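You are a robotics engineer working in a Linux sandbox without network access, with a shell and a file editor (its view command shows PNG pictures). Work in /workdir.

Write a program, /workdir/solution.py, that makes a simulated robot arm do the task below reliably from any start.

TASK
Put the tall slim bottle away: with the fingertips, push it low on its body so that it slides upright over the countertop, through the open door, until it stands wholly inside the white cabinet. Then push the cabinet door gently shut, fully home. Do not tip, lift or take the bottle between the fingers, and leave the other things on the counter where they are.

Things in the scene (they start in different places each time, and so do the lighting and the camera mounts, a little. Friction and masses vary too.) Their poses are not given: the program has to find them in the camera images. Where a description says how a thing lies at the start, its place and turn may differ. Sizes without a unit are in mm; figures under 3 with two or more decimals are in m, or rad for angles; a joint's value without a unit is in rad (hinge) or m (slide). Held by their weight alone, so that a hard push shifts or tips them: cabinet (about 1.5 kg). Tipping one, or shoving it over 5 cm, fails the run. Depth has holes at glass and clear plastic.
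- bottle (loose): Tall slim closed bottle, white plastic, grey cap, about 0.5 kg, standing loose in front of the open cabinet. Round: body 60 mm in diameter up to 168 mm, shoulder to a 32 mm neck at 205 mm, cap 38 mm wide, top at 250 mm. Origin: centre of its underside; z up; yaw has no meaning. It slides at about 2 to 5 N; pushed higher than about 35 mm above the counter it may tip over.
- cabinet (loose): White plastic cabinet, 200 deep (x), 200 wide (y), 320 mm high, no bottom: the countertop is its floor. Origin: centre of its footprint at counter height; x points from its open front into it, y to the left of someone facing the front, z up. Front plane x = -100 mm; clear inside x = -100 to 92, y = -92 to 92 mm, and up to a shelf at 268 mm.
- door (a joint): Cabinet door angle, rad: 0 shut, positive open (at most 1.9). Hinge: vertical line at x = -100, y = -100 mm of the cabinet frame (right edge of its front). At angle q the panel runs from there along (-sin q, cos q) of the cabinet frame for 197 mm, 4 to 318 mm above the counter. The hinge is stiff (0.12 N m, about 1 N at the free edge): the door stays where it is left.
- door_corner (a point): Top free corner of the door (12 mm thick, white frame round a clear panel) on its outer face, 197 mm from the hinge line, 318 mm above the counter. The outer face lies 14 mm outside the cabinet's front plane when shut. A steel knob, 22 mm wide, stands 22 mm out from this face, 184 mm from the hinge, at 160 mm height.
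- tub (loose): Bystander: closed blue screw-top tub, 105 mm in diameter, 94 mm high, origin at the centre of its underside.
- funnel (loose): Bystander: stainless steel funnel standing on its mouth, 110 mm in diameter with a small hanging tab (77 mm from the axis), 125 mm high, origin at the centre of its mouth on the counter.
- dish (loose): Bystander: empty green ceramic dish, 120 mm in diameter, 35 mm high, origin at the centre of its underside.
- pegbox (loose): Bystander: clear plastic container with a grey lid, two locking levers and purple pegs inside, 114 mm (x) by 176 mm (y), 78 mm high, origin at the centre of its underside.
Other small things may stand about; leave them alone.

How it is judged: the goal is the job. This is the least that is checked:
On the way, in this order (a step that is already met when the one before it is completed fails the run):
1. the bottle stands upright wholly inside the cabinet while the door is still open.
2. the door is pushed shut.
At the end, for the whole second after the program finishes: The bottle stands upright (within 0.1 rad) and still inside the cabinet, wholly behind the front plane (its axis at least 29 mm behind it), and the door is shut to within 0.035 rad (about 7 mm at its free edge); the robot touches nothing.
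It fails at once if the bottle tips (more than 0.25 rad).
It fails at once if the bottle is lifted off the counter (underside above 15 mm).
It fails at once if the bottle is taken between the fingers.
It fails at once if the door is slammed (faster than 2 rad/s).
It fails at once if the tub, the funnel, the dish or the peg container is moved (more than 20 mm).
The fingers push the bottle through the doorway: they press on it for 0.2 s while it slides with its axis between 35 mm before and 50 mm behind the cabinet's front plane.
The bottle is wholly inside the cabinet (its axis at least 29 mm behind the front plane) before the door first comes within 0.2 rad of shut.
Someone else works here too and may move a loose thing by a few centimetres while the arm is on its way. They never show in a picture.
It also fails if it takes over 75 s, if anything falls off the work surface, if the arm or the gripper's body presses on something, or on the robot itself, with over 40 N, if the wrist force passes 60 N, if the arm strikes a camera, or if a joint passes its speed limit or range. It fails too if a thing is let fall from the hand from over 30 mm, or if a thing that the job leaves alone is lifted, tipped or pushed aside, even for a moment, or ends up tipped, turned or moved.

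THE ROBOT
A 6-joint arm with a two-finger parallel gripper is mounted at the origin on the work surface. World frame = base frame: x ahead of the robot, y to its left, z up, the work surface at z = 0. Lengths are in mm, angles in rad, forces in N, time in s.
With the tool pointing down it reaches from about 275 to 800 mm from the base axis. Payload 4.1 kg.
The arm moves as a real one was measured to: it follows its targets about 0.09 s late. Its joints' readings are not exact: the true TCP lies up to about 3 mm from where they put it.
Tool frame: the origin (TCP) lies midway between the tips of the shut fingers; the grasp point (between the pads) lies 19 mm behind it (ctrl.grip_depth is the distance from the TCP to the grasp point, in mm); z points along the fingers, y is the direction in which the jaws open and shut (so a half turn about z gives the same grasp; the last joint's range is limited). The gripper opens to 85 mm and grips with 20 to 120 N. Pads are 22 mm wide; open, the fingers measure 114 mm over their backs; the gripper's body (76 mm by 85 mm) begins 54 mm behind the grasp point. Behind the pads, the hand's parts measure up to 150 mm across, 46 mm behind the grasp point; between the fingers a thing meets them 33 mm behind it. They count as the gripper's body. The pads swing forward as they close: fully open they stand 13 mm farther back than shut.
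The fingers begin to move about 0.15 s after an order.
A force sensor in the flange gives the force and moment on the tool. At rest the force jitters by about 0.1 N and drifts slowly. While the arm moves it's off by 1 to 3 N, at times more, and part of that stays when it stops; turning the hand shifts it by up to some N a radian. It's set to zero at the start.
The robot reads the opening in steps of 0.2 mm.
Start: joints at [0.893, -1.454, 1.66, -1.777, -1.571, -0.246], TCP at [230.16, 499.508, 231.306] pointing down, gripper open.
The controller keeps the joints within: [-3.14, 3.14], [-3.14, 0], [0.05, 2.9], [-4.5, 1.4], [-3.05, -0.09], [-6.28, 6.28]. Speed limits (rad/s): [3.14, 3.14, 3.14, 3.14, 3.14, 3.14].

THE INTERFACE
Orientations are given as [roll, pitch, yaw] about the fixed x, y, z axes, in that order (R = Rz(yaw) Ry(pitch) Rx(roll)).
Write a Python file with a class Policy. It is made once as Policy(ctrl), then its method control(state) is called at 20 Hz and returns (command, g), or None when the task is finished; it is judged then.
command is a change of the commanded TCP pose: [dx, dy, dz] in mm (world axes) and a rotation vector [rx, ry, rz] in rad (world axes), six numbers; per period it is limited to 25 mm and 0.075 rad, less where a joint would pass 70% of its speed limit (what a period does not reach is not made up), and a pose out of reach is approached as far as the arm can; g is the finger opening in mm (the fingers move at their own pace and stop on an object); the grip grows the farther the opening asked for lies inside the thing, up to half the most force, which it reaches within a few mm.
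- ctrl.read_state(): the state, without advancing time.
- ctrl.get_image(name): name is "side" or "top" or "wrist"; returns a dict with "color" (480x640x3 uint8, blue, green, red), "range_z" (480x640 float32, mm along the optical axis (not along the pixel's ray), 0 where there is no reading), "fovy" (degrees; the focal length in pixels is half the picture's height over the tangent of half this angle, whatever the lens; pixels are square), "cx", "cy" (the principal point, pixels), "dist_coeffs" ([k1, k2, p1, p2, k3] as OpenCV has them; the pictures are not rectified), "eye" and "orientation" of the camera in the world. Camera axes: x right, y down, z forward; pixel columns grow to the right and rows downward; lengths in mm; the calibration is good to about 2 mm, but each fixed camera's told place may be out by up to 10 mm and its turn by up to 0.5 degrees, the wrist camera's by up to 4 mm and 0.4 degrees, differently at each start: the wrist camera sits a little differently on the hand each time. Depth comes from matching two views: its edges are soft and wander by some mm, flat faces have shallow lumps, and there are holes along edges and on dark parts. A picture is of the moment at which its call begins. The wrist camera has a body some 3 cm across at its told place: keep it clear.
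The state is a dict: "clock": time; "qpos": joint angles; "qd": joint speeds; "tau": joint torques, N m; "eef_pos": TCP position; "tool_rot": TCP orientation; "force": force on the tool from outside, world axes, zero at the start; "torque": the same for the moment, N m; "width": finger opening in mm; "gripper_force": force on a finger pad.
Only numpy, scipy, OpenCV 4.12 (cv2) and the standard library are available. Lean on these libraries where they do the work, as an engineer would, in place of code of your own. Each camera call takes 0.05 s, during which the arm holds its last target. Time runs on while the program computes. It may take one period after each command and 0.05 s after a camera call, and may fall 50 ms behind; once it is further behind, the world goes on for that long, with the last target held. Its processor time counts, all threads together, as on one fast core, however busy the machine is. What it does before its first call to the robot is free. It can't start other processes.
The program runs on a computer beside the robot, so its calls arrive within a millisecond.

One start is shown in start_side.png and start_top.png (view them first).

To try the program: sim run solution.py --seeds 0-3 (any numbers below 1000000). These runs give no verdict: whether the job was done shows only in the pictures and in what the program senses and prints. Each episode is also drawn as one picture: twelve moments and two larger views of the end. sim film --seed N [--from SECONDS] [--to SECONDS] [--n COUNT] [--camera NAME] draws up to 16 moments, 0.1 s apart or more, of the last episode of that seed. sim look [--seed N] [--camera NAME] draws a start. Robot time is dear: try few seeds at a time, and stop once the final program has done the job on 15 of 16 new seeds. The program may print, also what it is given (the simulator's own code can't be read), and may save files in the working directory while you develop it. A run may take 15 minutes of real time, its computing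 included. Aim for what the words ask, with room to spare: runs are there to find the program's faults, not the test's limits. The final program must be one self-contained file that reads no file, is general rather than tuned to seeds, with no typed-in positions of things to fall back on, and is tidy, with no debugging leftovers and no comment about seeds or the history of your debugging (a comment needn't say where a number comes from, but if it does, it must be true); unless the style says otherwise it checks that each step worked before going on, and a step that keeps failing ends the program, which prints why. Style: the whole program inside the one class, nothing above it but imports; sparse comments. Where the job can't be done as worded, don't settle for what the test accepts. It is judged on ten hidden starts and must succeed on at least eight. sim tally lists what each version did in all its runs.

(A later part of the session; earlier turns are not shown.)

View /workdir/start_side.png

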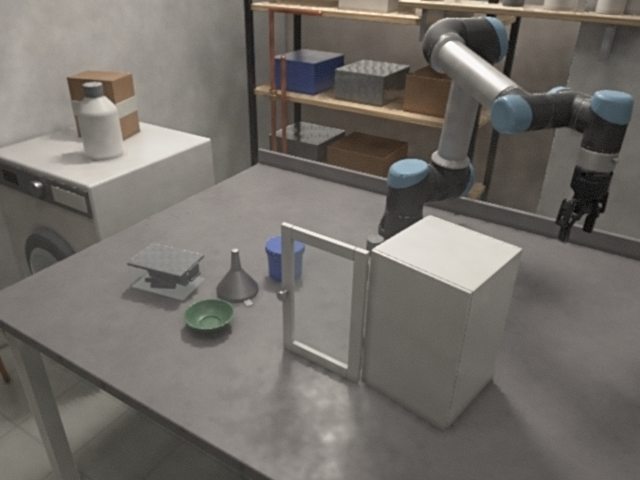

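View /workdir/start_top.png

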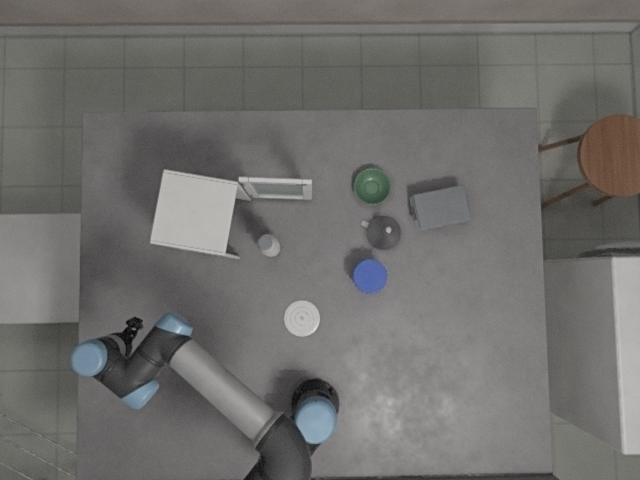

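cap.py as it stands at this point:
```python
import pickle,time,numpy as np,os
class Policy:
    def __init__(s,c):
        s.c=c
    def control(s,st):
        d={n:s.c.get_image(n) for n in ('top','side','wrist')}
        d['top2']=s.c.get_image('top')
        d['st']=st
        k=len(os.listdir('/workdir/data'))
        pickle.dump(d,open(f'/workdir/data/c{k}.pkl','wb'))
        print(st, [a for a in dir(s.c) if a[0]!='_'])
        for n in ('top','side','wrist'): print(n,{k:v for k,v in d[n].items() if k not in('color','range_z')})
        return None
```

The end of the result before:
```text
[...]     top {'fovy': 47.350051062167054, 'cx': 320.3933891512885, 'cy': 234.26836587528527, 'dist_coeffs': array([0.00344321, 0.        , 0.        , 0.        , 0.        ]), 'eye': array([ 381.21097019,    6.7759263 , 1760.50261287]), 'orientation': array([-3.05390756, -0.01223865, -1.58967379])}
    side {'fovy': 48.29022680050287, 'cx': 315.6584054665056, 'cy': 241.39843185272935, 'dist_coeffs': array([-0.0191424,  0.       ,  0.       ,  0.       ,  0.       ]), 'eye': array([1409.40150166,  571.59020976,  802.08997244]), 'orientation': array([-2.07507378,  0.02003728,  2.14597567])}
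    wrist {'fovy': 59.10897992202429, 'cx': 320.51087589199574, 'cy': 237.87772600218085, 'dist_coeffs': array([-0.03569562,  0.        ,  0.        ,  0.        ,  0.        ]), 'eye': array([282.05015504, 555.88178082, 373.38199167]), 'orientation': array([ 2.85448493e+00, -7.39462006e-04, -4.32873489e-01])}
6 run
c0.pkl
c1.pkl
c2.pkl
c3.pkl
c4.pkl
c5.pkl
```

```bash
cd /workdir; cat > u.py <<'E'
import pickle,numpy as np,cv2
from scipy.spatial.transform import Rotation as Ro
def cloud(im):
    f=240/np.tan(np.radians(im['fovy'])/2)
    K=np.array([[f,0,im['cx']],[0,f,im['cy']],[0,0,1]])
    uv=np.stack(np.meshgrid(np.arange(640),np.arange(480)),-1).astype(np.float32).reshape(-1,1,2)
    n=cv2.undistortPoints(uv,K,np.array(im['dist_coeffs'])).reshape(480,640,2)
    z=im['range_z'];P=np.dstack([n*z[...,None],z])
    W=P@Ro.from_euler('xyz',im['orientation']).as_matrix().T+im['eye']
    W[z==0]=np.nan
    return W
def hm(W,lo=-20,hi=350):
    v=np.clip((W[...,2]-lo)/(hi-lo),0,1); c=cv2.applyColorMap((np.nan_to_num(v)*255).astype(np.uint8),cv2.COLORMAP_TURBO); c[np.isnan(v)]=0; return c
def plan(Ws,zmin=15):
    im=np.zeros((600,1000,3),np.uint8)
    P=np.vstack([W.reshape(-1,3) for W in Ws]);P=P[P[:,2]>zmin];P=P[P[:,2]<360];P=P[np.argsort(P[:,2])]
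    r=(850-P[:,0]).astype(int);c=(500-P[:,1]).astype(int);k=(r>=0)&(r<600)&(c>=0)&(c<1000)
    im[r[k],c[k]]=hm(P[k][None])[0];return im
E
python3 -c "
from u import *
d=pickle.load(open('data/c0.pkl','rb'))
T=cloud(d['top']);S=cloud(d['side']);W=cloud(d['wrist'])
a=np.hstack([hm(T),hm(S),hm(W)])
b=np.hstack([plan([T]),plan([S])])[:,:1920]
cv2.imwrite('m.png',np.vstack([a,b]))
for X in (T,S,W):
  z=X[...,2];z=z[abs(z)<25];print(np.median(z),z.std())
s=d['st'];R=Ro.from_euler('xyz',s['tool_rot']).as_matrix()
print(R.T@(d['wrist']['eye']-s['eef_pos']),R.T@Ro.from_euler('xyz',d['wrist']['orientation']).as_matrix())
print(np.nanstd((cloud(d['top2'])-T)[200:300,400:500,2]))
"
```

View /workdir/m.png

```text
6.880357115129186 5.615068872524526
1.4994008651461854 5.827370585592312
2.2305100417866583 2.0139226865541984
[  72.92556429   23.5370616  -142.08920126] [[-1.09317671e-03 -9.59071954e-01 -2.83160366e-01]
 [ 9.99999128e-01 -1.25820930e-03  4.00965341e-04]
 [-7.40829617e-04 -2.83159681e-01  9.59072493e-01]]
6.764620645791103
```

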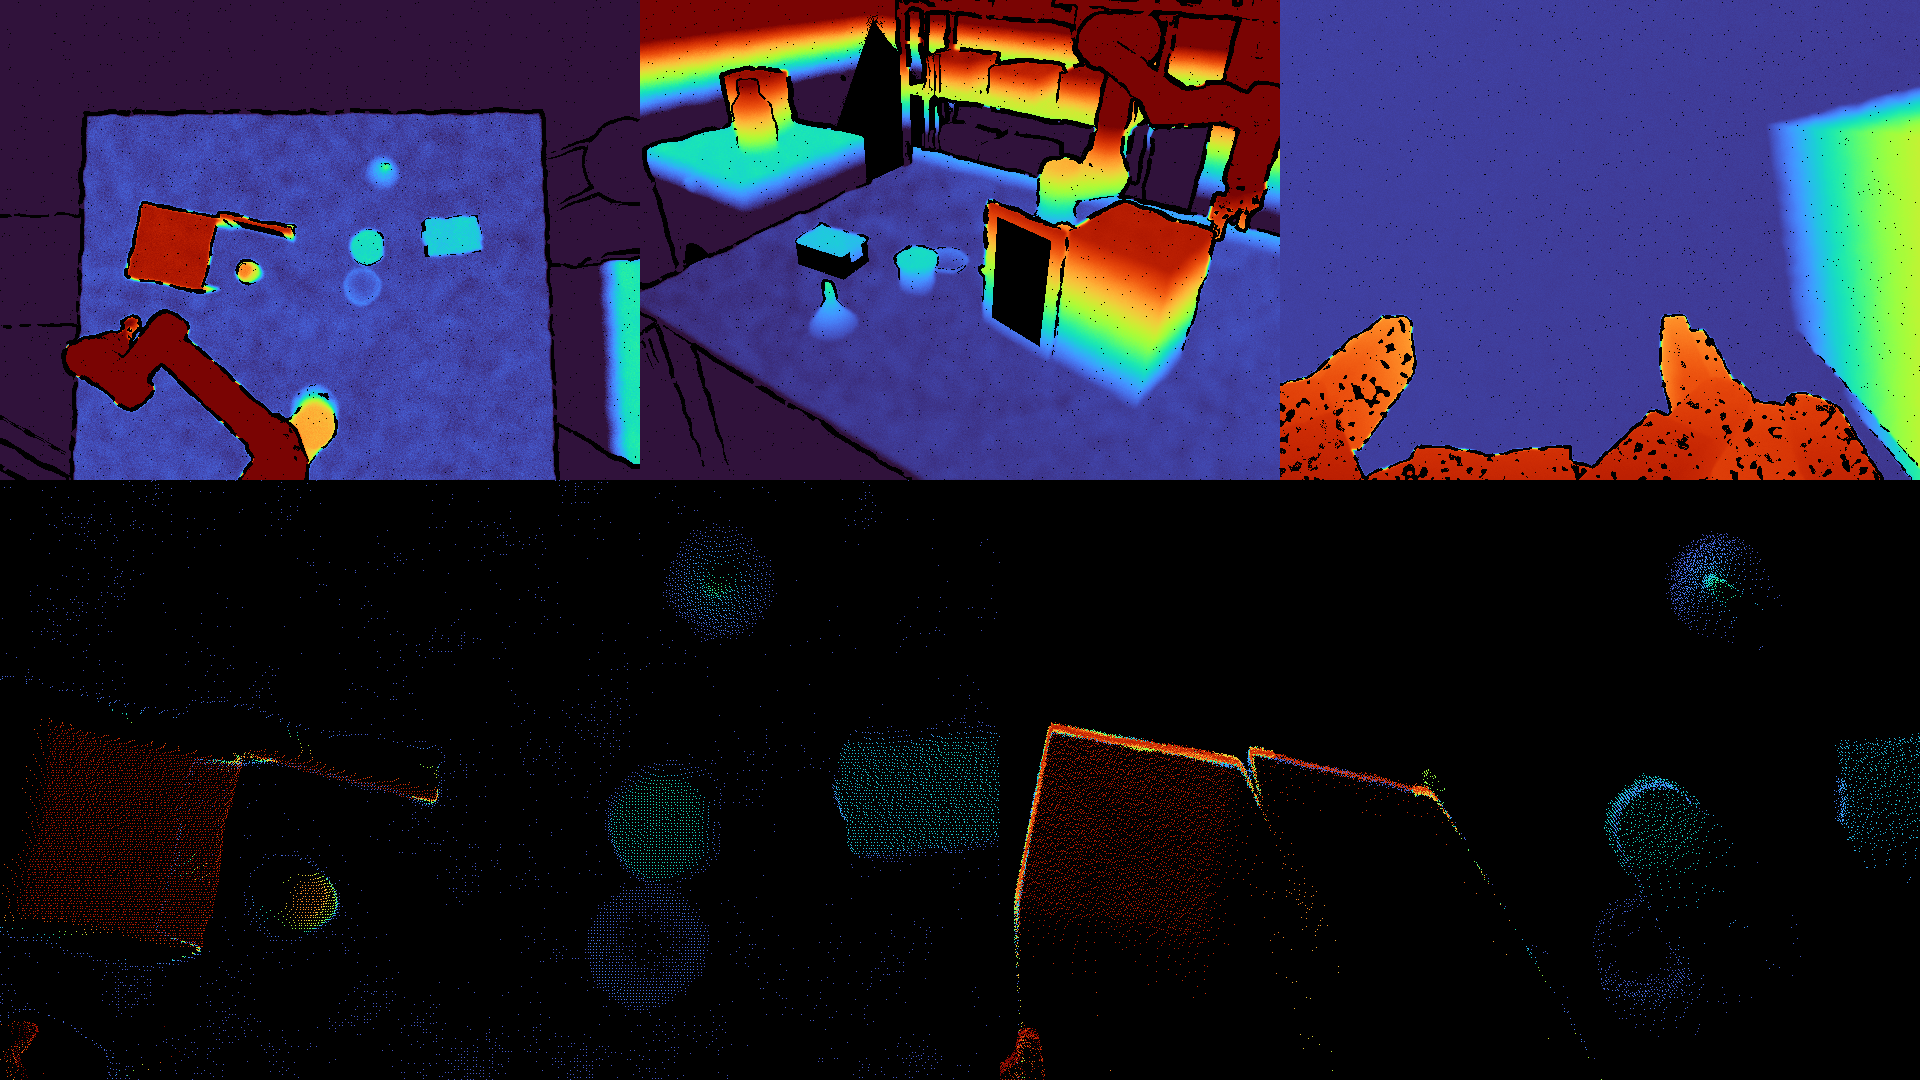

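```bash
cd /workdir; cat >> u.py <<'E'
def fk(q):
    d=[162.5,0,0,133.3,99.7,99.6];a=[0,-425,-392.2,0,0,0];al=[np.pi/2,0,0,np.pi/2,-np.pi/2,0]
    T=np.diag([-1.,-1,1,1]);o=[]
    for i in range(6):
        c,s=np.cos(q[i]),np.sin(q[i]);ca,sa=np.cos(al[i]),np.sin(al[i])
        T=T@np.array([[c,-s*ca,s*sa,a[i]*c],[s,c*ca,-c*sa,a[i]*s],[0,sa,ca,d[i]],[0,0,0,1]]);o.append(T)
    return o
E
python3 -c "
from u import *
from scipy import ndimage as nd
np.set_printoptions(precision=1,suppress=True)
for k in range(6):
  d=pickle.load(open(f'data/c{k}.pkl','rb'))
  if k==0:
    for T in fk(d['st']['qpos']):print(T[:3,3])
    print(T)
  T=cloud(d['top']);z=T[...,2]
  m=((z>295)&(z<345)&(T[...,0]>300)).astype(np.uint8)
  o=cv2.morphologyEx(m,cv2.MORPH_OPEN,np.ones((15,15)))
  r=cv2.minAreaRect(T[o>0][:,:2].astype(np.float32))
  b=(z>220)&(z<270)&(T[...,0]>300);b=cv2.erode(b.astype(np.uint8),np.ones((5,5)))
  print(k,r,np.median(T[b>0],0),b.sum())
"
```

```text
[  0.    0.  162.5]
[ 31.2  38.7 584.6]
[271.9 337.7 504.2]
[168.1 421.3 504.2]
[230.6 499.  504.2]
[230.6 499.  404.6]
[[  0.9  -0.4  -0.  230.6]
 [ -0.4  -0.9  -0.  499. ]
 [ -0.    0.   -1.  404.6]
 [  0.    0.    0.    1. ]]
0 ((497.6705322265625, 374.26385498046875), (197.86375427246094, 190.0496826171875), 83.36534881591797) [428.3 187.5 254.7] 47
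1 ((606.7243041992188, 345.34661865234375), (203.3731689453125, 196.7331085205078), 75.57360076904297) [549.  159.9 258.3] 48
2 ((575.5812377929688, 345.663818359375), (199.610107421875, 194.13314819335938), 87.92794036865234) [518.5 141.6 243.7] 34
3 ((454.8624267578125, 391.3700866699219), (199.65809631347656, 192.4346160888672), 84.10470581054688) [399.5 183.6 252.7] 41
4 ((589.8706665039062, 338.7869873046875), (196.7928466796875, 192.88002014160156), 75.53460693359375) [520.5 137.  241.4] 30
5 ((598.128173828125, 350.3016357421875), (197.55618286132812, 192.00473022460938), 74.24626922607422) [491.3 155.3 246.2] 35
```

```bash
cd /workdir; cat > solution.py <<'E'
import cv2
import numpy as np
from scipy.optimize import least_squares
from scipy.spatial import cKDTree
from scipy.spatial.transform import Rotation


class Policy:
    """Slides the bottle into the cabinet with shut fingertips, then pushes the door shut.

    Places and headings are in the cabinet's frame unless they are called world.
    """

    class Stop(Exception):
        pass

    PERIOD = 0.05
    RADIUS = 30.0
    HINGE = np.array([-100.0, -100.0])
    GOAL_X = -35.0
    PUSH_Z = 15.0
    TRAVEL_Z = 380.0
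    STANDOFF = 55.0
    TIP = np.array([11.0, 7.0])  # half sizes of the shut fingertips along tool x and y
    # Spheres (x, y, z, radius) in the tool frame round the shut hand, its camera and the wrist.
    HAND = np.array([
        [0, 0, -10, 13], [0, 18, -35, 17], [0, -18, -35, 17], [0, 33, -58, 19], [0, -33, -58, 19],
        [0, 46, -82, 20], [0, -46, -82, 20], [0, 0, -100, 45], [0, 0, -140, 45], [0, 0, -180, 45],
        [0, 0, -225, 48], [0, 0, -273, 62], [73, 23, -150, 26]], float)
    # Faces as (lower corner, upper corner, outward normal); the door's are given shut, from the hinge.
    CABINET_FACES = np.array([
        [[-100, -100, 320], [100, 100, 320], [0, 0, 1]],
        [[-100, 100, 0], [100, 100, 320], [0, 1, 0]],
        [[-100, -100, 0], [100, -100, 320], [0, -1, 0]],
        [[-100, 92, 0], [92, 92, 312], [0, -1, 0]],
        [[-100, -92, 0], [92, -92, 312], [0, 1, 0]],
        [[92, -92, 0], [92, 92, 268], [-1, 0, 0]],
        [[-100, 92, 0], [-100, 100, 320], [-1, 0, 0]],
        [[-100, -100, 0], [-100, -92, 320], [-1, 0, 0]],
        [[-100, -100, 312], [-100, 100, 320], [-1, 0, 0]],
        [[-100, -92, 268], [92, 92, 276], [0, 0, 1]]], float)
    DOOR_FACES = np.array([
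        [[-14, 0, 4], [-14, 197, 318], [-1, 0, 0]],
        [[-2, 0, 4], [-2, 197, 318], [1, 0, 0]],
        [[-14, 197, 4], [-2, 197, 318], [0, 1, 0]],
        [[-14, 0, 318], [-2, 197, 318], [0, 0, 1]]], float)

    def __init__(self, ctrl):
        self.ctrl = ctrl
        self.rays = {}
        self.state = None
        self.cabinet = None  # world x, y, yaw
        self.door = None
        self.bottle = None
        self.tip_shift = np.zeros(3)
        self.steps = self.job()

    def control(self, state):
        self.state = state
        try:
            return next(self.steps), 0.0
        except StopIteration:
            return None
        except self.Stop as reason:
            print(f"Stopped at {state['clock']:.1f} s: {reason}")
            return None

    # ---- the job

    def job(self):
        self.resync()
        self.first_top = self.cloud("top", 1)[0]
        self.cabinet, self.door = self.find_cabinet(self.first_top)
        self.first_top = self.to_cabinet(self.first_top)
        yield from self.rise()
        yield from self.survey()
        yield from self.move(*self.pose([self.bottle[0] - 95, self.bottle[1]], self.TRAVEL_Z, 0, 0.85))
        self.cloud("wrist", 3)
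        yield from self.move(*self.pose([self.bottle[0] - 95, self.bottle[1]], 20, 0, 0.85))
        self.cloud("wrist", 3)
        self.cloud("top", 3)
        self.cloud("side", 3)
        print(self.track_bottle())
        yield from self.move(*self.pose([self.bottle[0] - 48, self.bottle[1]], 15, 0, 0.85))
        print(self.track_bottle())

    def survey(self):
        yield from self.move(*self.pose([-370, 50], self.TRAVEL_Z - 20, -0.15, 0.96))
        self.cabinet, self.door = self.find_cabinet(self.cloud("top", 1)[0])
        print(self.cabinet, self.door)
        points, eye = self.cloud("wrist", 3)
        self.fit_cabinet(points, eye)
        self.bottle = self.find_bottle(points, eye)
        print(self.cabinet, self.door, self.bottle)

    # ---- frames

    @staticmethod
    def turn(points, angle):
        out = np.array(points, float)
        c, s = np.cos(angle), np.sin(angle)
        out[..., :2] = out[..., :2] @ np.array([[c, s], [-s, c]])
        return out

    def to_cabinet(self, points, cabinet=None):
        x, y, yaw = self.cabinet if cabinet is None else cabinet
        return self.turn(points - np.array([x, y, 0]), -yaw)

    def to_world(self, points):
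        return self.turn(points, self.cabinet[2]) + [*self.cabinet[:2], 0]

    def to_door(self, points, angle):
        return self.turn(points - np.array([*self.HINGE, 0]), -angle)

    @staticmethod
    def attitude(heading, tilt):
        return Rotation.from_euler("xyz", [np.pi, -tilt, heading])

    def pose(self, place, height, heading, tilt):
        return self.to_world([*place, height]), self.attitude(self.cabinet[2] + heading, tilt)

    # ---- seeing

    def cloud(self, name, stride):
        """World points of one depth picture, without soft edges and the hand, and the camera's place."""
        state = self.ctrl.read_state()
        image = self.ctrl.get_image(name)
        if (name, stride) not in self.rays:
            focal = 240 / np.tan(np.radians(image["fovy"]) / 2)
            matrix = np.array([[focal, 0, image["cx"]], [0, focal, image["cy"]], [0, 0, 1]])
            pixels = np.dstack(np.meshgrid(np.arange(0.0, 640, stride), np.arange(0.0, 480, stride)))
            rays = cv2.undistortPoints(pixels.reshape(-1, 1, 2), matrix, np.array(image["dist_coeffs"]))
            self.rays[name, stride] = np.c_[rays[:, 0], np.ones(len(rays))]
        depth = image["range_z"]
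        kernel = np.ones((3, 3), np.uint8)
        spread = cv2.dilate(depth, kernel) - cv2.erode(np.where(depth > 0, depth, np.float32(1e5)), kernel)
        depth = np.where(spread < 0.03 * depth, depth, 0)[::stride, ::stride].ravel()
        points = self.rays[name, stride][depth > 0] * depth[depth > 0, None]
        points = Rotation.from_euler("xyz", image["orientation"]).apply(points) + image["eye"]
        return points, np.array(image["eye"])

    def find_cabinet(self, points):
        """Rough world pose from the square top, and the door angle from the door's top rail."""
        level = points[np.abs(points[:, 2] - 320) < 25]
        cells = np.floor(level[:, :2] / 5).astype(int) + 200
        inside = np.all((cells >= 0) & (cells < 400), axis=1)
        level, cells = level[inside], tuple(cells[inside].T)
        grid = np.zeros((400, 400), np.uint8)
        grid[cells] = 1
        grid = cv2.morphologyEx(grid, cv2.MORPH_CLOSE, np.ones((3, 3), np.uint8))
        grid = cv2.morphologyEx(grid, cv2.MORPH_OPEN, cv2.getStructuringElement(cv2.MORPH_ELLIPSE, (11, 11)))
        count, labels = cv2.connectedComponents(grid)
        boxes = [cv2.minAreaRect(level[labels[cells] == k, :2].astype(np.float32)) for k in range(1, count)]
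        boxes = [box for box in boxes if 170 < min(box[1]) and max(box[1]) < 230]
        if len(boxes) != 1:
            raise self.Stop("the cabinet's top is not seen")
        centre, _, degrees = boxes[0]
        rail = points[np.abs(points[:, 2] - 290) < 50]
        rail = rail[np.abs(self.to_cabinet(rail, [*centre, np.radians(degrees)])[:, :2]).max(axis=1) > 110]
        options = []
        for quarter in range(-2, 2):
            cabinet = np.array([*centre, np.radians(degrees) + quarter * np.pi / 2])
            options.append((*self.find_door(self.to_cabinet(rail, cabinet)), cabinet))
        votes, angle, cabinet = max(options, key=lambda option: option[0])
        if votes < 15:
            raise self.Stop("the open door is not seen")
        return cabinet, angle

    def find_door(self, points):
        offset = points[:, :2] - self.HINGE
        reach = np.linalg.norm(offset, axis=1)
        near = (reach > 60) & (reach < 200)
        angles = np.arctan2(-offset[near, 0], offset[near, 1]) - 8 / reach[near]
        trials = np.arange(0, 1.95, 0.02)
        votes = (np.abs(angles - trials[:, None]) < 0.05).sum(axis=1)
        return votes.max(), trials[votes.argmax()]

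    @staticmethod
    def face_distance(points, eye, faces):
        faces = faces[np.sum((eye - faces[:, 0]) * faces[:, 2], axis=1) > 0]
        offset = points[:, None] - np.clip(points[:, None], faces[:, 0], faces[:, 1])
        return np.sqrt(np.einsum("ijk,ijk->ij", offset, offset).min(axis=1))

    def model_distance(self, points, eye, model):
        points, eye = self.to_cabinet(points, model[:3]), self.to_cabinet(eye, model[:3])
        door = self.face_distance(self.to_door(points, model[3]), self.to_door(eye, model[3]), self.DOOR_FACES)
        return np.minimum(door, self.face_distance(points, eye, self.CABINET_FACES))

    def fit_cabinet(self, points, eye):
        model = np.array([*self.cabinet, self.door])
        points = points[(points[:, 2] > 15) & (points[:, 2] < 310)]
        points = points[::max(1, len(points) // 1500)]
        for gate, scale in ((35, 8), (10, 2)):
            near = points[self.model_distance(points, eye, model) < gate]
            if len(near) < 200:
                raise self.Stop("the wrist camera does not see the cabinet")
            model = least_squares(lambda m: self.model_distance(near, eye, m), model, loss="cauchy",
                                  f_scale=scale, x_scale=[1, 1, 0.01, 0.01], ftol=1e-4, max_nfev=25).x
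        print('fit', len(near), np.median(self.model_distance(near, eye, model)))
        self.cabinet, self.door = model[:3], model[3]

    def wall_distance(self, points):
        """Distance in plan from the cabinet's walls and the door."""
        def box(p, low, high):
            return np.linalg.norm(p[..., :2] - np.clip(p[..., :2], low, high), axis=-1)
        return np.minimum.reduce([
            box(points, [-100, 92], [100, 100]), box(points, [-100, -100], [100, -92]),
            box(points, [92, -100], [100, 100]), box(self.to_door(points, self.door), [-14, 0], [-2, 197])])

    def find_bottle(self, points, eye, guess=None):
        points, eye = self.to_cabinet(points), self.to_cabinet(eye)
        points = points[(points[:, 2] > 45) & (points[:, 2] < 162) & (self.wall_distance(points) > 10)]
        if guess is None:
            tall = points[(points[:, 2] > 130) & (np.abs(points[:, 0] + 120) < 220) & (np.abs(points[:, 1]) < 170), :2]
            if len(tall) < 10:
                return None
            crowd = cKDTree(tall).query_ball_point(tall, self.RADIUS, return_length=True)
            front = np.median(tall[np.linalg.norm(tall - tall[crowd.argmax()], axis=1) < 50], axis=0)
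            guess = front + 25 * (front - eye[:2]) / np.linalg.norm(front - eye[:2])
        body = points[np.linalg.norm(points[:, :2] - guess, axis=1) < 45, :2]
        if len(body) < 40:
            return None
        body = body[::max(1, len(body) // 400)]
        fit = least_squares(lambda c: np.linalg.norm(body - c, axis=1) - self.RADIUS, guess,
                            loss="cauchy", f_scale=1.5, ftol=1e-4, max_nfev=15)
        print('bottle', len(body), np.median(np.abs(fit.fun)))
        return fit.x if np.median(np.abs(fit.fun)) < 3 else None

    def track_bottle(self):
        return self.find_bottle(*self.cloud("wrist", 4), self.bottle)

    # ---- moving

    def resync(self):
        self.position = np.array(self.state["eef_pos"])
        self.rotation = Rotation.from_euler("xyz", self.state["tool_rot"])

    def step(self, position, rotation):
        command = np.r_[position - self.position, (rotation * self.rotation.inv()).as_rotvec()]
        self.position, self.rotation = position, rotation
        return command

    def hold(self, seconds):
        for _ in range(round(seconds / self.PERIOD)):
            yield np.zeros(6)

    def move(self, position, rotation, speed=220.0):
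        for _ in range(3):
            start, attitude = self.position, self.rotation
            swing = (rotation * attitude.inv()).as_rotvec()
            distance = np.linalg.norm(position - start)
            seconds = max(distance / speed, np.linalg.norm(swing) / 0.7, np.sqrt(distance / 250), 0.1)
            count = int(np.ceil(seconds / self.PERIOD))
            force = np.array(self.state["force"])
            for share in (1 - np.cos(np.pi * np.arange(1, count + 1) / count)) / 2:
                yield self.step(start + share * (position - start), Rotation.from_rotvec(share * swing) * attitude)
                if np.linalg.norm(self.state["force"] - force) > 20:
                    raise self.Stop("the hand met something on its way")
            yield from self.hold(0.3)
            if np.linalg.norm(self.state["eef_pos"] - position) < 2:
                return
            self.resync()
        raise self.Stop("a pose is out of reach")

    def rise(self):
        yield from self.move(np.r_[self.position[:2], self.TRAVEL_Z], self.rotation)
E
cat > mkdev.py <<'E'
import sys
src=open('/workdir/solution.py').read().replace('class Policy:','class Base:')
src+='''
import pickle,os,time
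class Rec:
    def __init__(s,c): s.c=c; s.ims=[]
    def read_state(s): return s.c.read_state()
    def get_image(s,n):
        st=s.c.read_state(); im=s.c.get_image(n); s.ims.append((n,st,im)); return im
class Policy(Base):
    def __init__(s,c):
        np.set_printoptions(precision=3,suppress=True)
        s.rec=Rec(c); s.log=[]; super().__init__(s.rec)
    def control(s,st):
        r=super().control(st)
        s.log.append((st,None if r is None else r[0],s.cabinet,s.door,s.bottle))
        if r is None:
            tag='%d_%d'%tuple(s.rec.ims[0][2]['eye'][:2]*10)
            ims=s.rec.ims
            if len(ims)>30: ims=ims[:8]+ims[8:-8:6]+ims[-8:]
            pickle.dump((ims,s.log),open(f'/workdir/data/r_{tag}.pkl','wb')); print('saved',tag,'t',st['clock'])
        return r
'''
open('/workdir/dev.py','w').write(src)
E
python3 mkdev.py; sim run dev.py --seeds 0-1
```

```text
seed 0: ran (9.05 s)
  peaks (forces smoothed over 0.04 s; joint_speed as a share of its limit): {'wrist_N': 1.48, 'joint_speed': 0.68}
  printed:
    [491.899 374.325   1.402] 1.48
    fit 1661 0.6063143730159575
    bottle 214 0.41569605663536
    [485.883 368.557   1.389] 1.524006588171142 [-186.689   27.851]
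    bottle 599 0.3278493551691959
    [-186.575   28.432]
    bottle 412 0.32169460477614287
    [-186.424   28.12 ]
    saved 3916_-158 t 7.7
seed 1: ran (9.35 s)
  peaks (forces smoothed over 0.04 s; joint_speed as a share of its limit): {'wrist_N': 1.46, 'joint_speed': 0.49}
  printed:
    [577.361 346.082   1.512] 1.58
    fit 1817 0.6293262105427715
    bottle 239 0.4662278157546673
    [583.559 328.283   1.529] 1.567530598892319 [-205.444   46.553]
    bottle 403 0.3657105963698193
    [-205.467   48.119]
    bottle 419 0.3366643260931248
    [-205.493   48.189]
    saved 3691_-37 t 8.0
seed 0 drawn, picture: /workdir/pics/film_8_0.png
seed 1 drawn, picture: /workdir/pics/film_8_1.png
2 run
```

```bash
cd /workdir; python3 -c "
from u import *
ims,log=pickle.load(open('data/r_3916_-158.pkl','rb'))
w=[(s,i) for n,s,i in ims if n=='wrist']
w=[w[k] for k in (0,1,2,4)]
cv2.imwrite('m.png',np.vstack([np.hstack([i['color'] for s,i in w]),np.hstack([hm(cloud(i)) for s,i in w])]))
"
```

View /workdir/m.png

View /workdir/pics/film_8_0.png

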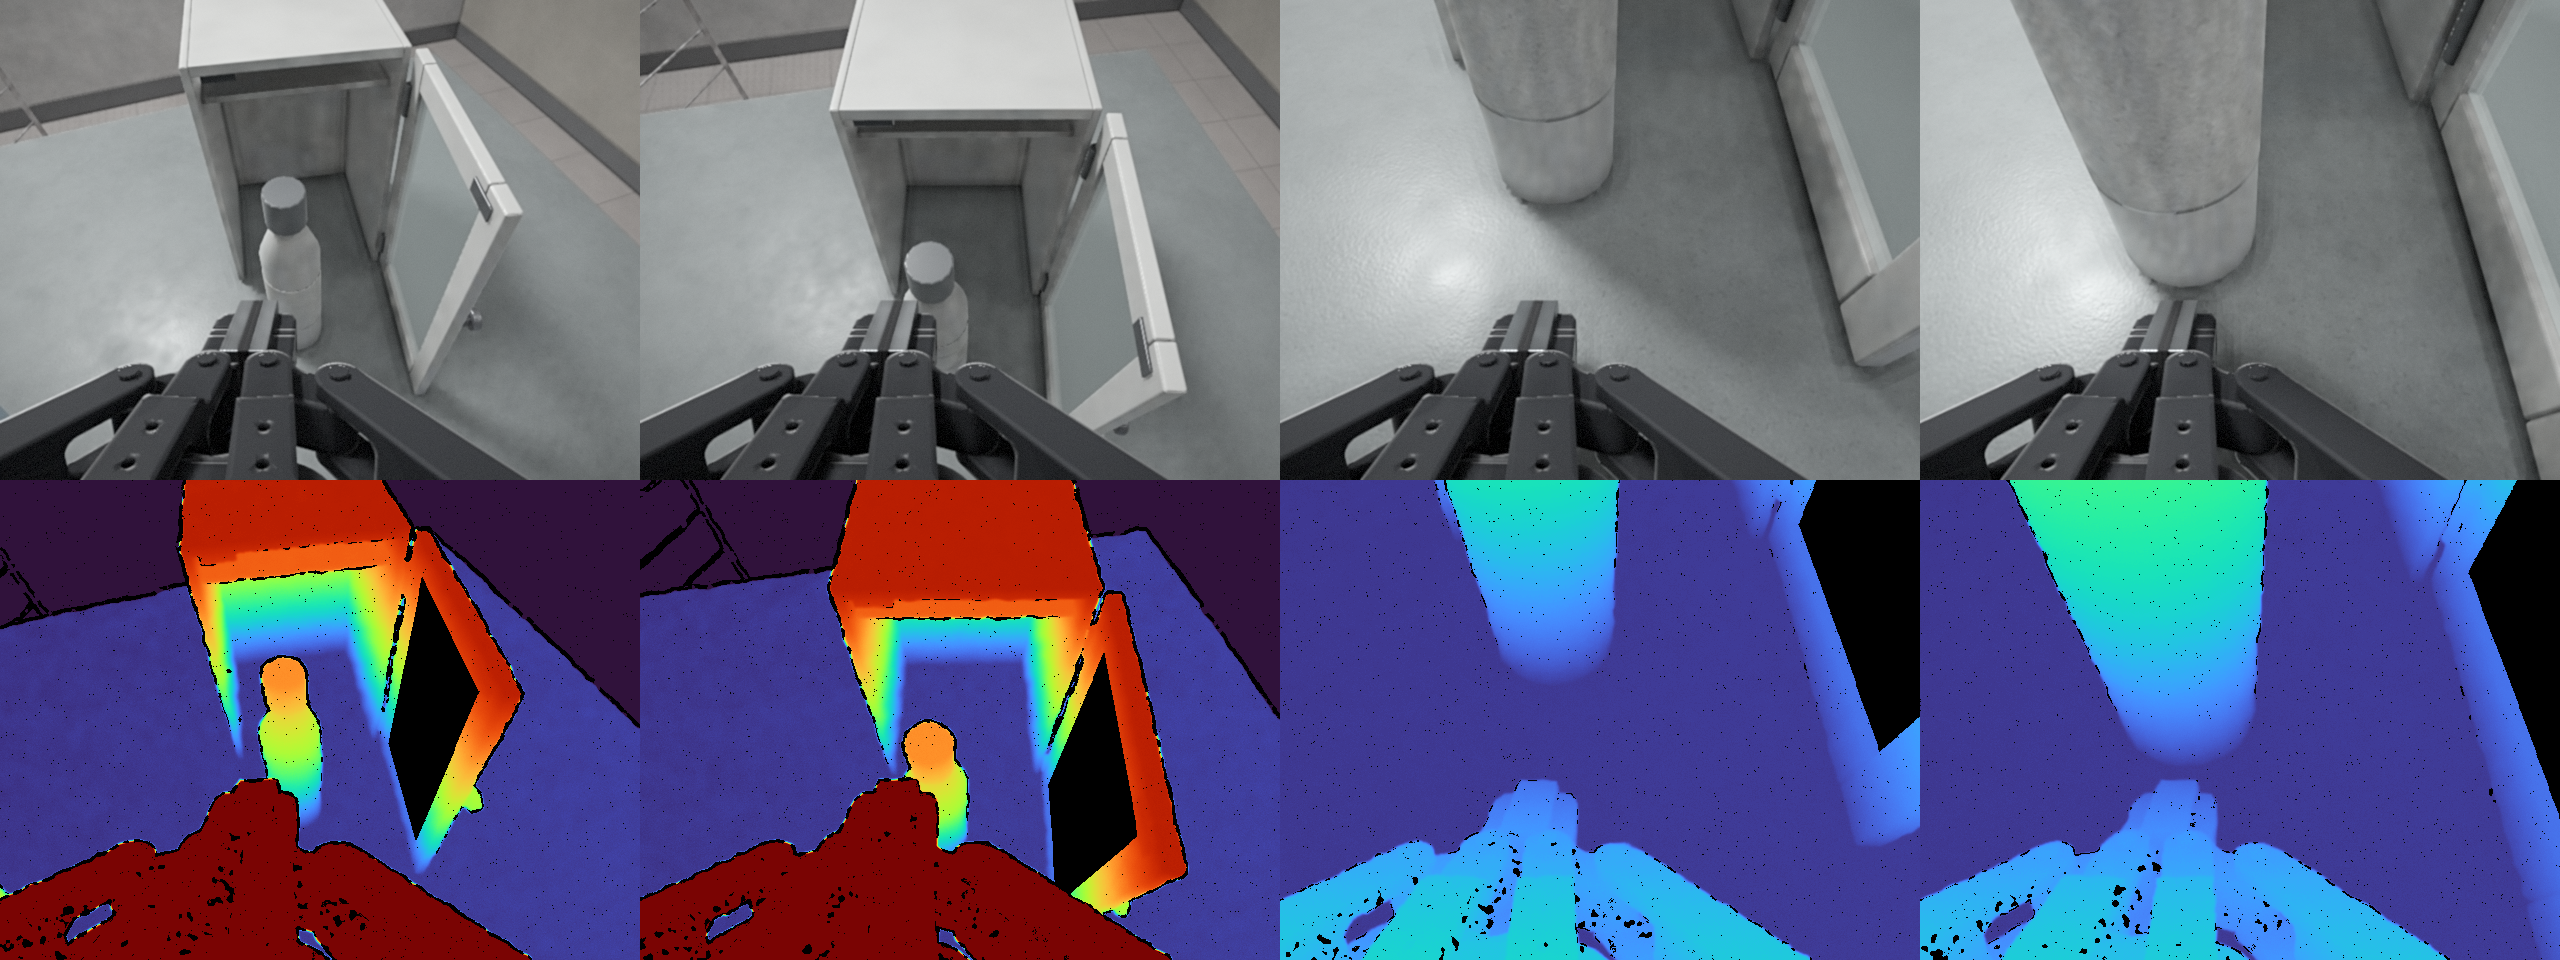

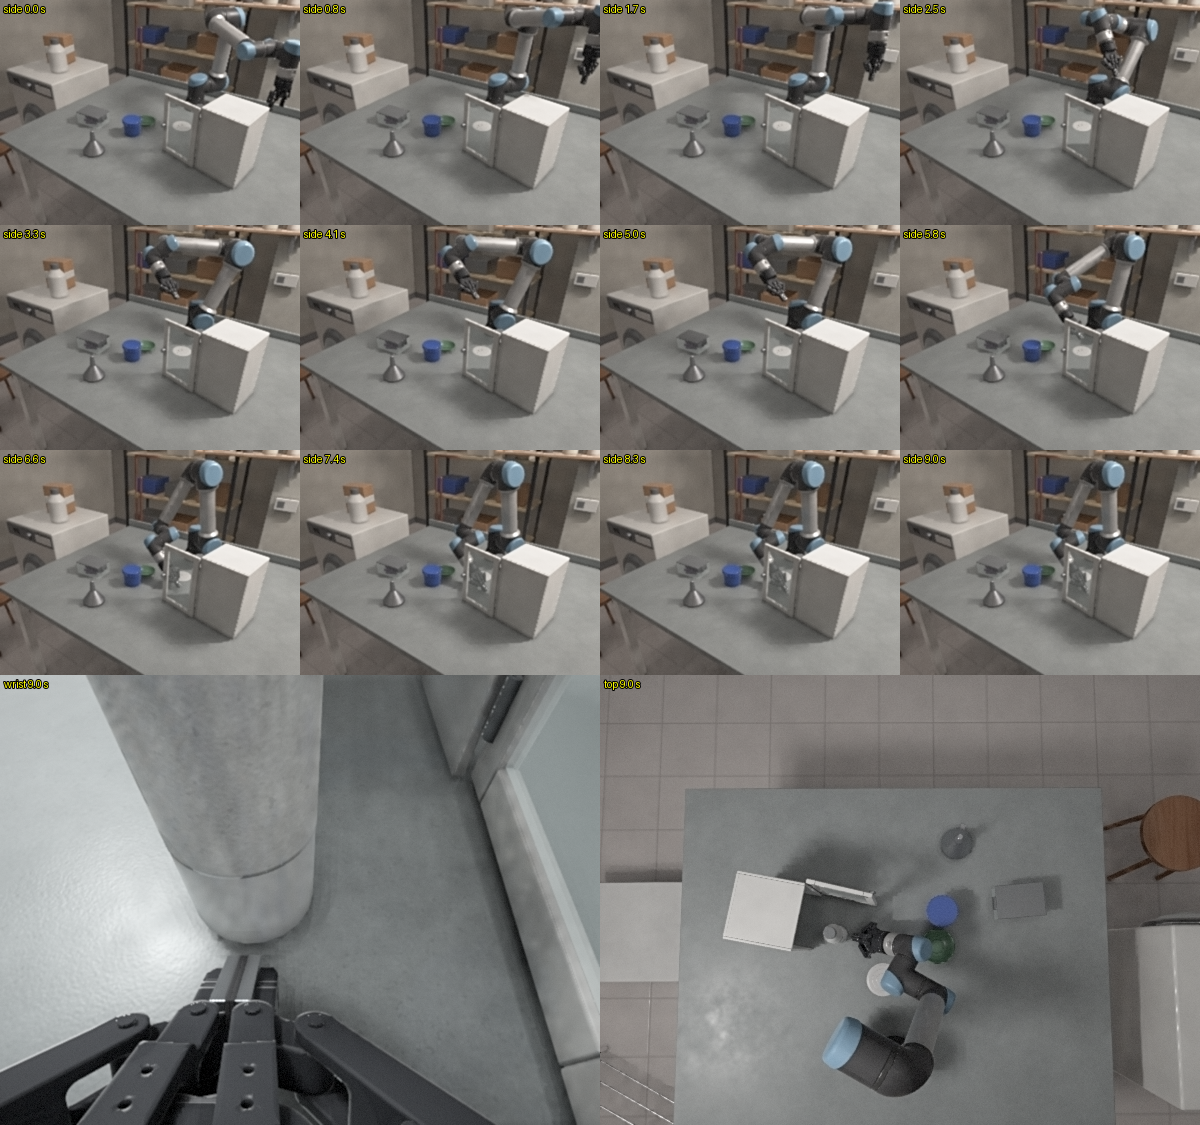

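```bash
cd /workdir; python3 -c "
from u import *
np.set_printoptions(precision=2,suppress=True,linewidth=200)
out=[]
for f in ('3916_-158','3691_-37'):
  ims,log=pickle.load(open(f'data/r_{f}.pkl','rb'))
  w=[(s,i) for n,s,i in ims if n=='wrist']
  for k in (0,1,4):
    s,i=w[k];W=cloud(i).reshape(-1,3);W=W[np.isfinite(W[:,0])]
    P=Ro.from_euler('xyz',s['tool_rot']).inv().apply(W-s['eef_pos'])
    t=W[(abs(W[:,2])<12)&(np.linalg.norm(W[:,:2]-s['eef_pos'][:2],axis=1)<150)]
    h=P[(P[:,2]>-14)&(P[:,2]<8)&(abs(P[:,0]-8)<12)&(abs(P[:,1])<25)]
    print(f,k,'table',np.median(t[:,2]),'tip',len(h),np.percentile(h,[3,50,97],axis=0).T.ravel(),s['width'],s['gripper_force'])
    if k==0:
      h=P[(P[:,2]<20)&(abs(P[:,0])<60)&(abs(P[:,1])<90)]
      im=np.zeros((600,1200,3),np.uint8)
      im[(100-h[:,2]*4).astype(int).clip(0,599),(350+h[:,1]*4).astype(int).clip(0,1199)]=255
      im[(100-h[:,2]*4).astype(int).clip(0,599),(900+h[:,0]*4).astype(int).clip(0,1199)]=255
      im[::40,:,2]=200;im[:,30::40,2]=200;im[100,:,1]=255;im[:,350,1]=255;im[:,900,1]=255
      out.append(im)
cv2.imwrite('m.png',np.vstack(out))
for s,c,*_ in log[::4]: print(round(s['clock'],2),s['eef_pos'],s['force'],s['qpos'],abs(s['qd']).max().round(2))
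"
```

View /workdir/m.png

```text
3916_-158 0 table 0.7062631540827624 tip 660 [  0.14   8.48   9.94 -11.88   3.44  14.15 -13.77 -10.37   0.92] 0.0 0.0
3916_-158 1 table 1.4367708217221207 tip 674 [  0.08   8.02   9.95 -12.44   3.16  13.74 -13.76 -10.21   1.24] 0.0 0.0
3916_-158 4 table 0.4661211966486434 tip 863 [ -0.88   7.96  18.98 -13.49   2.32  14.   -13.74  -9.33   7.3 ] 0.0 0.0
3691_-37 0 table 1.2001957676389452 tip 726 [  1.51   9.31  10.9  -15.46  -0.38   9.94 -13.78 -10.26   0.55] 0.0 0.0
3691_-37 1 table 1.1466399642475835 tip 749 [  1.97   9.06  10.72 -16.35  -0.24  10.12 -13.78 -10.25   2.56] 0.0 0.0
3691_-37 4 table 0.7322054440965076 tip 992 [ -0.91   8.7   18.92 -18.21  -0.73  10.44 -13.71  -9.18   7.36] 0.0 0.0
0.0 [230.16 499.51 231.3 ] [0. 0. 0.] [ 0.89 -1.45  1.66 -1.78 -1.57 -0.25] 0.0
0.25 [230.03 499.34 240.32] [ 0.21  0.57 -2.36] [ 0.89 -1.46  1.64 -1.75 -1.57 -0.25] 0.34
0.45 [230.2  499.57 283.28] [ 0.    0.55 -0.14] [ 0.89 -1.47  1.54 -1.64 -1.57 -0.25] 0.69
0.65 [230.32 499.71 339.42] [ 0.41  0.92 -0.21] [ 0.89 -1.47  1.4  -1.5  -1.57 -0.25] 0.7
0.85 [230.3  499.68 375.69] [0.1  0.01 1.6 ] [ 0.89 -1.46  1.3  -1.41 -1.57 -0.25] 0.26
1.05 [230.18 499.53 380.03] [-0.05  0.8   0.07] [ 0.89 -1.46  1.28 -1.4  -1.57 -0.25] 0.0
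1.25 [230.34 499.18 379.98] [-0.05  1.14  0.36] [ 0.89 -1.46  1.29 -1.4  -1.57 -0.25] 0.05
1.45 [234.81 490.36 379.57] [ 0.42  1.49 -0.45] [ 0.87 -1.49  1.32 -1.42 -1.56 -0.27] 0.31
1.65 [246.21 467.61 378.74] [-0.63  1.74 -0.23] [ 0.82 -1.55  1.4  -1.48 -1.55 -0.33] 0.52
1.85 [263.95 432.14 377.47] [0.3  1.28 1.1 ] [ 0.72 -1.65  1.52 -1.55 -1.51 -0.44] 0.65
2.05 [287.01 385.93 375.74] [ 0.06  0.6  -0.43] [ 0.57 -1.77  1.65 -1.62 -1.44 -0.6 ] 0.92
2.25 [314.08 331.61 373.59] [ 1.26  1.21 -1.14] [ 0.36 -1.88  1.76 -1.65 -1.33 -0.81] 1.21
2.45 [343.65 272.29 371.17] [ 0.03 -0.81 -0.96] [ 0.1  -1.96  1.84 -1.62 -1.18 -1.08] 1.46
2.65 [374.21 211.28 368.75] [ 0.43 -0.15 -0.35] [-0.17 -1.99  1.87 -1.52 -1.04 -1.39] 1.54
2.85 [403.97 151.82 366.44] [ 0.66 -0.92 -1.4 ] [-0.4  -1.95  1.86 -1.39 -0.93 -1.68] 1.37
3.05 [431.25  97.24 364.43] [ 0.28 -1.75 -2.62] [-0.56 -1.86  1.81 -1.26 -0.86 -1.93] 1.07
3.25 [454.46  50.67 362.64] [ 1.31 -0.27 -3.41] [-0.66 -1.76  1.74 -1.15 -0.82 -2.12] 0.77
3.45 [472.35  14.71 361.23] [ 0.36 -0.58 -1.99] [-0.73 -1.66  1.68 -1.07 -0.8  -2.25] 0.51
3.65 [483.93  -8.57 360.27] [ 0.14 -1.05 -3.39] [-0.76 -1.6   1.63 -1.01 -0.79 -2.32] 0.27
3.85 [488.56 -17.89 359.94] [ 0.36 -0.08 -3.28] [-0.77 -1.57  1.6  -0.99 -0.78 -2.35] 0.04
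4.05 [488.79 -18.3  359.98] [-0.24  0.11 -2.82] [-0.77 -1.57  1.6  -0.99 -0.78 -2.36] 0.0
4.35 [490.73 -15.64 361.  ] [-1.55 -1.09 -3.34] [-0.76 -1.56  1.59 -0.99 -0.79 -2.35] 0.23
4.55 [506.23   5.25 369.88] [ 1.66  0.07 -1.92] [-0.67 -1.52  1.5  -0.99 -0.82 -2.33] 0.59
4.75 [522.21  27.   378.82] [ 2.58  1.23 -1.15] [-0.59 -1.46  1.4  -0.98 -0.86 -2.3 ] 0.28
4.95 [524.46  30.13 379.98] [ 1.35 -0.58 -1.76] [-0.58 -1.45  1.39 -0.98 -0.87 -2.3 ] 0.0
5.2 [524.46  30.05 379.44] [ 1.25 -0.08 -1.1 ] [-0.58 -1.45  1.39 -0.98 -0.87 -2.3 ] 0.06
5.4 [524.55  30.   363.75] [ 1.05 -0.71 -0.99] [-0.58 -1.45  1.43 -1.02 -0.87 -2.3 ] 0.37
5.6 [524.62  29.94 324.73] [ 0.14  1.02 -2.  ] [-0.58 -1.45  1.53 -1.12 -0.87 -2.3 ] 0.62
5.8 [524.71  29.89 267.82] [ 1.4  -0.2  -2.23] [-0.58 -1.43  1.65 -1.27 -0.87 -2.3 ] 0.8
6.0 [524.72  29.88 201.23] [ 0.02 -1.18 -1.62] [-0.58 -1.38  1.77 -1.44 -0.87 -2.3 ] 0.87
6.2 [524.63  29.93 134.43] [ 0.12  1.12 -1.82] [-0.58 -1.31  1.87 -1.61 -0.87 -2.3 ] 0.82
6.4 [524.48  30.01  77.06] [ 0.79  0.91 -1.99] [-0.58 -1.22  1.93 -1.75 -0.87 -2.3 ] 0.64
6.6 [524.31  30.1   37.28] [ 1.33  0.03 -3.24] [-0.58 -1.16  1.97 -1.86 -0.87 -2.3 ] 0.36
6.8 [524.26  30.13  20.8 ] [ 1.28  0.18 -3.24] [-0.58 -1.12  1.98 -1.9  -0.87 -2.3 ] 0.06
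7.0 [524.43  30.06  19.98] [ 1.56  0.45 -2.06] [-0.58 -1.12  1.98 -1.9  -0.87 -2.3 ] 0.0
7.4 [524.69  33.79  19.58] [ 1.33 -1.68 -2.04] [-0.57 -1.12  1.98 -1.91 -0.86 -2.29] 0.17
7.6 [525.79  60.66  16.72] [ 1.21  0.46 -2.79] [-0.52 -1.13  2.01 -1.97 -0.84 -2.24] 0.33
7.8 [526.26  76.78  15.04] [ 1.21  0.03 -1.29] [-0.5  -1.13  2.02 -2.   -0.83 -2.21] 0.03
8.0 [526.4   77.04  15.02] [ 1.48 -0.31 -1.55] [-0.5  -1.13  2.02 -2.01 -0.83 -2.21] 0.0
```

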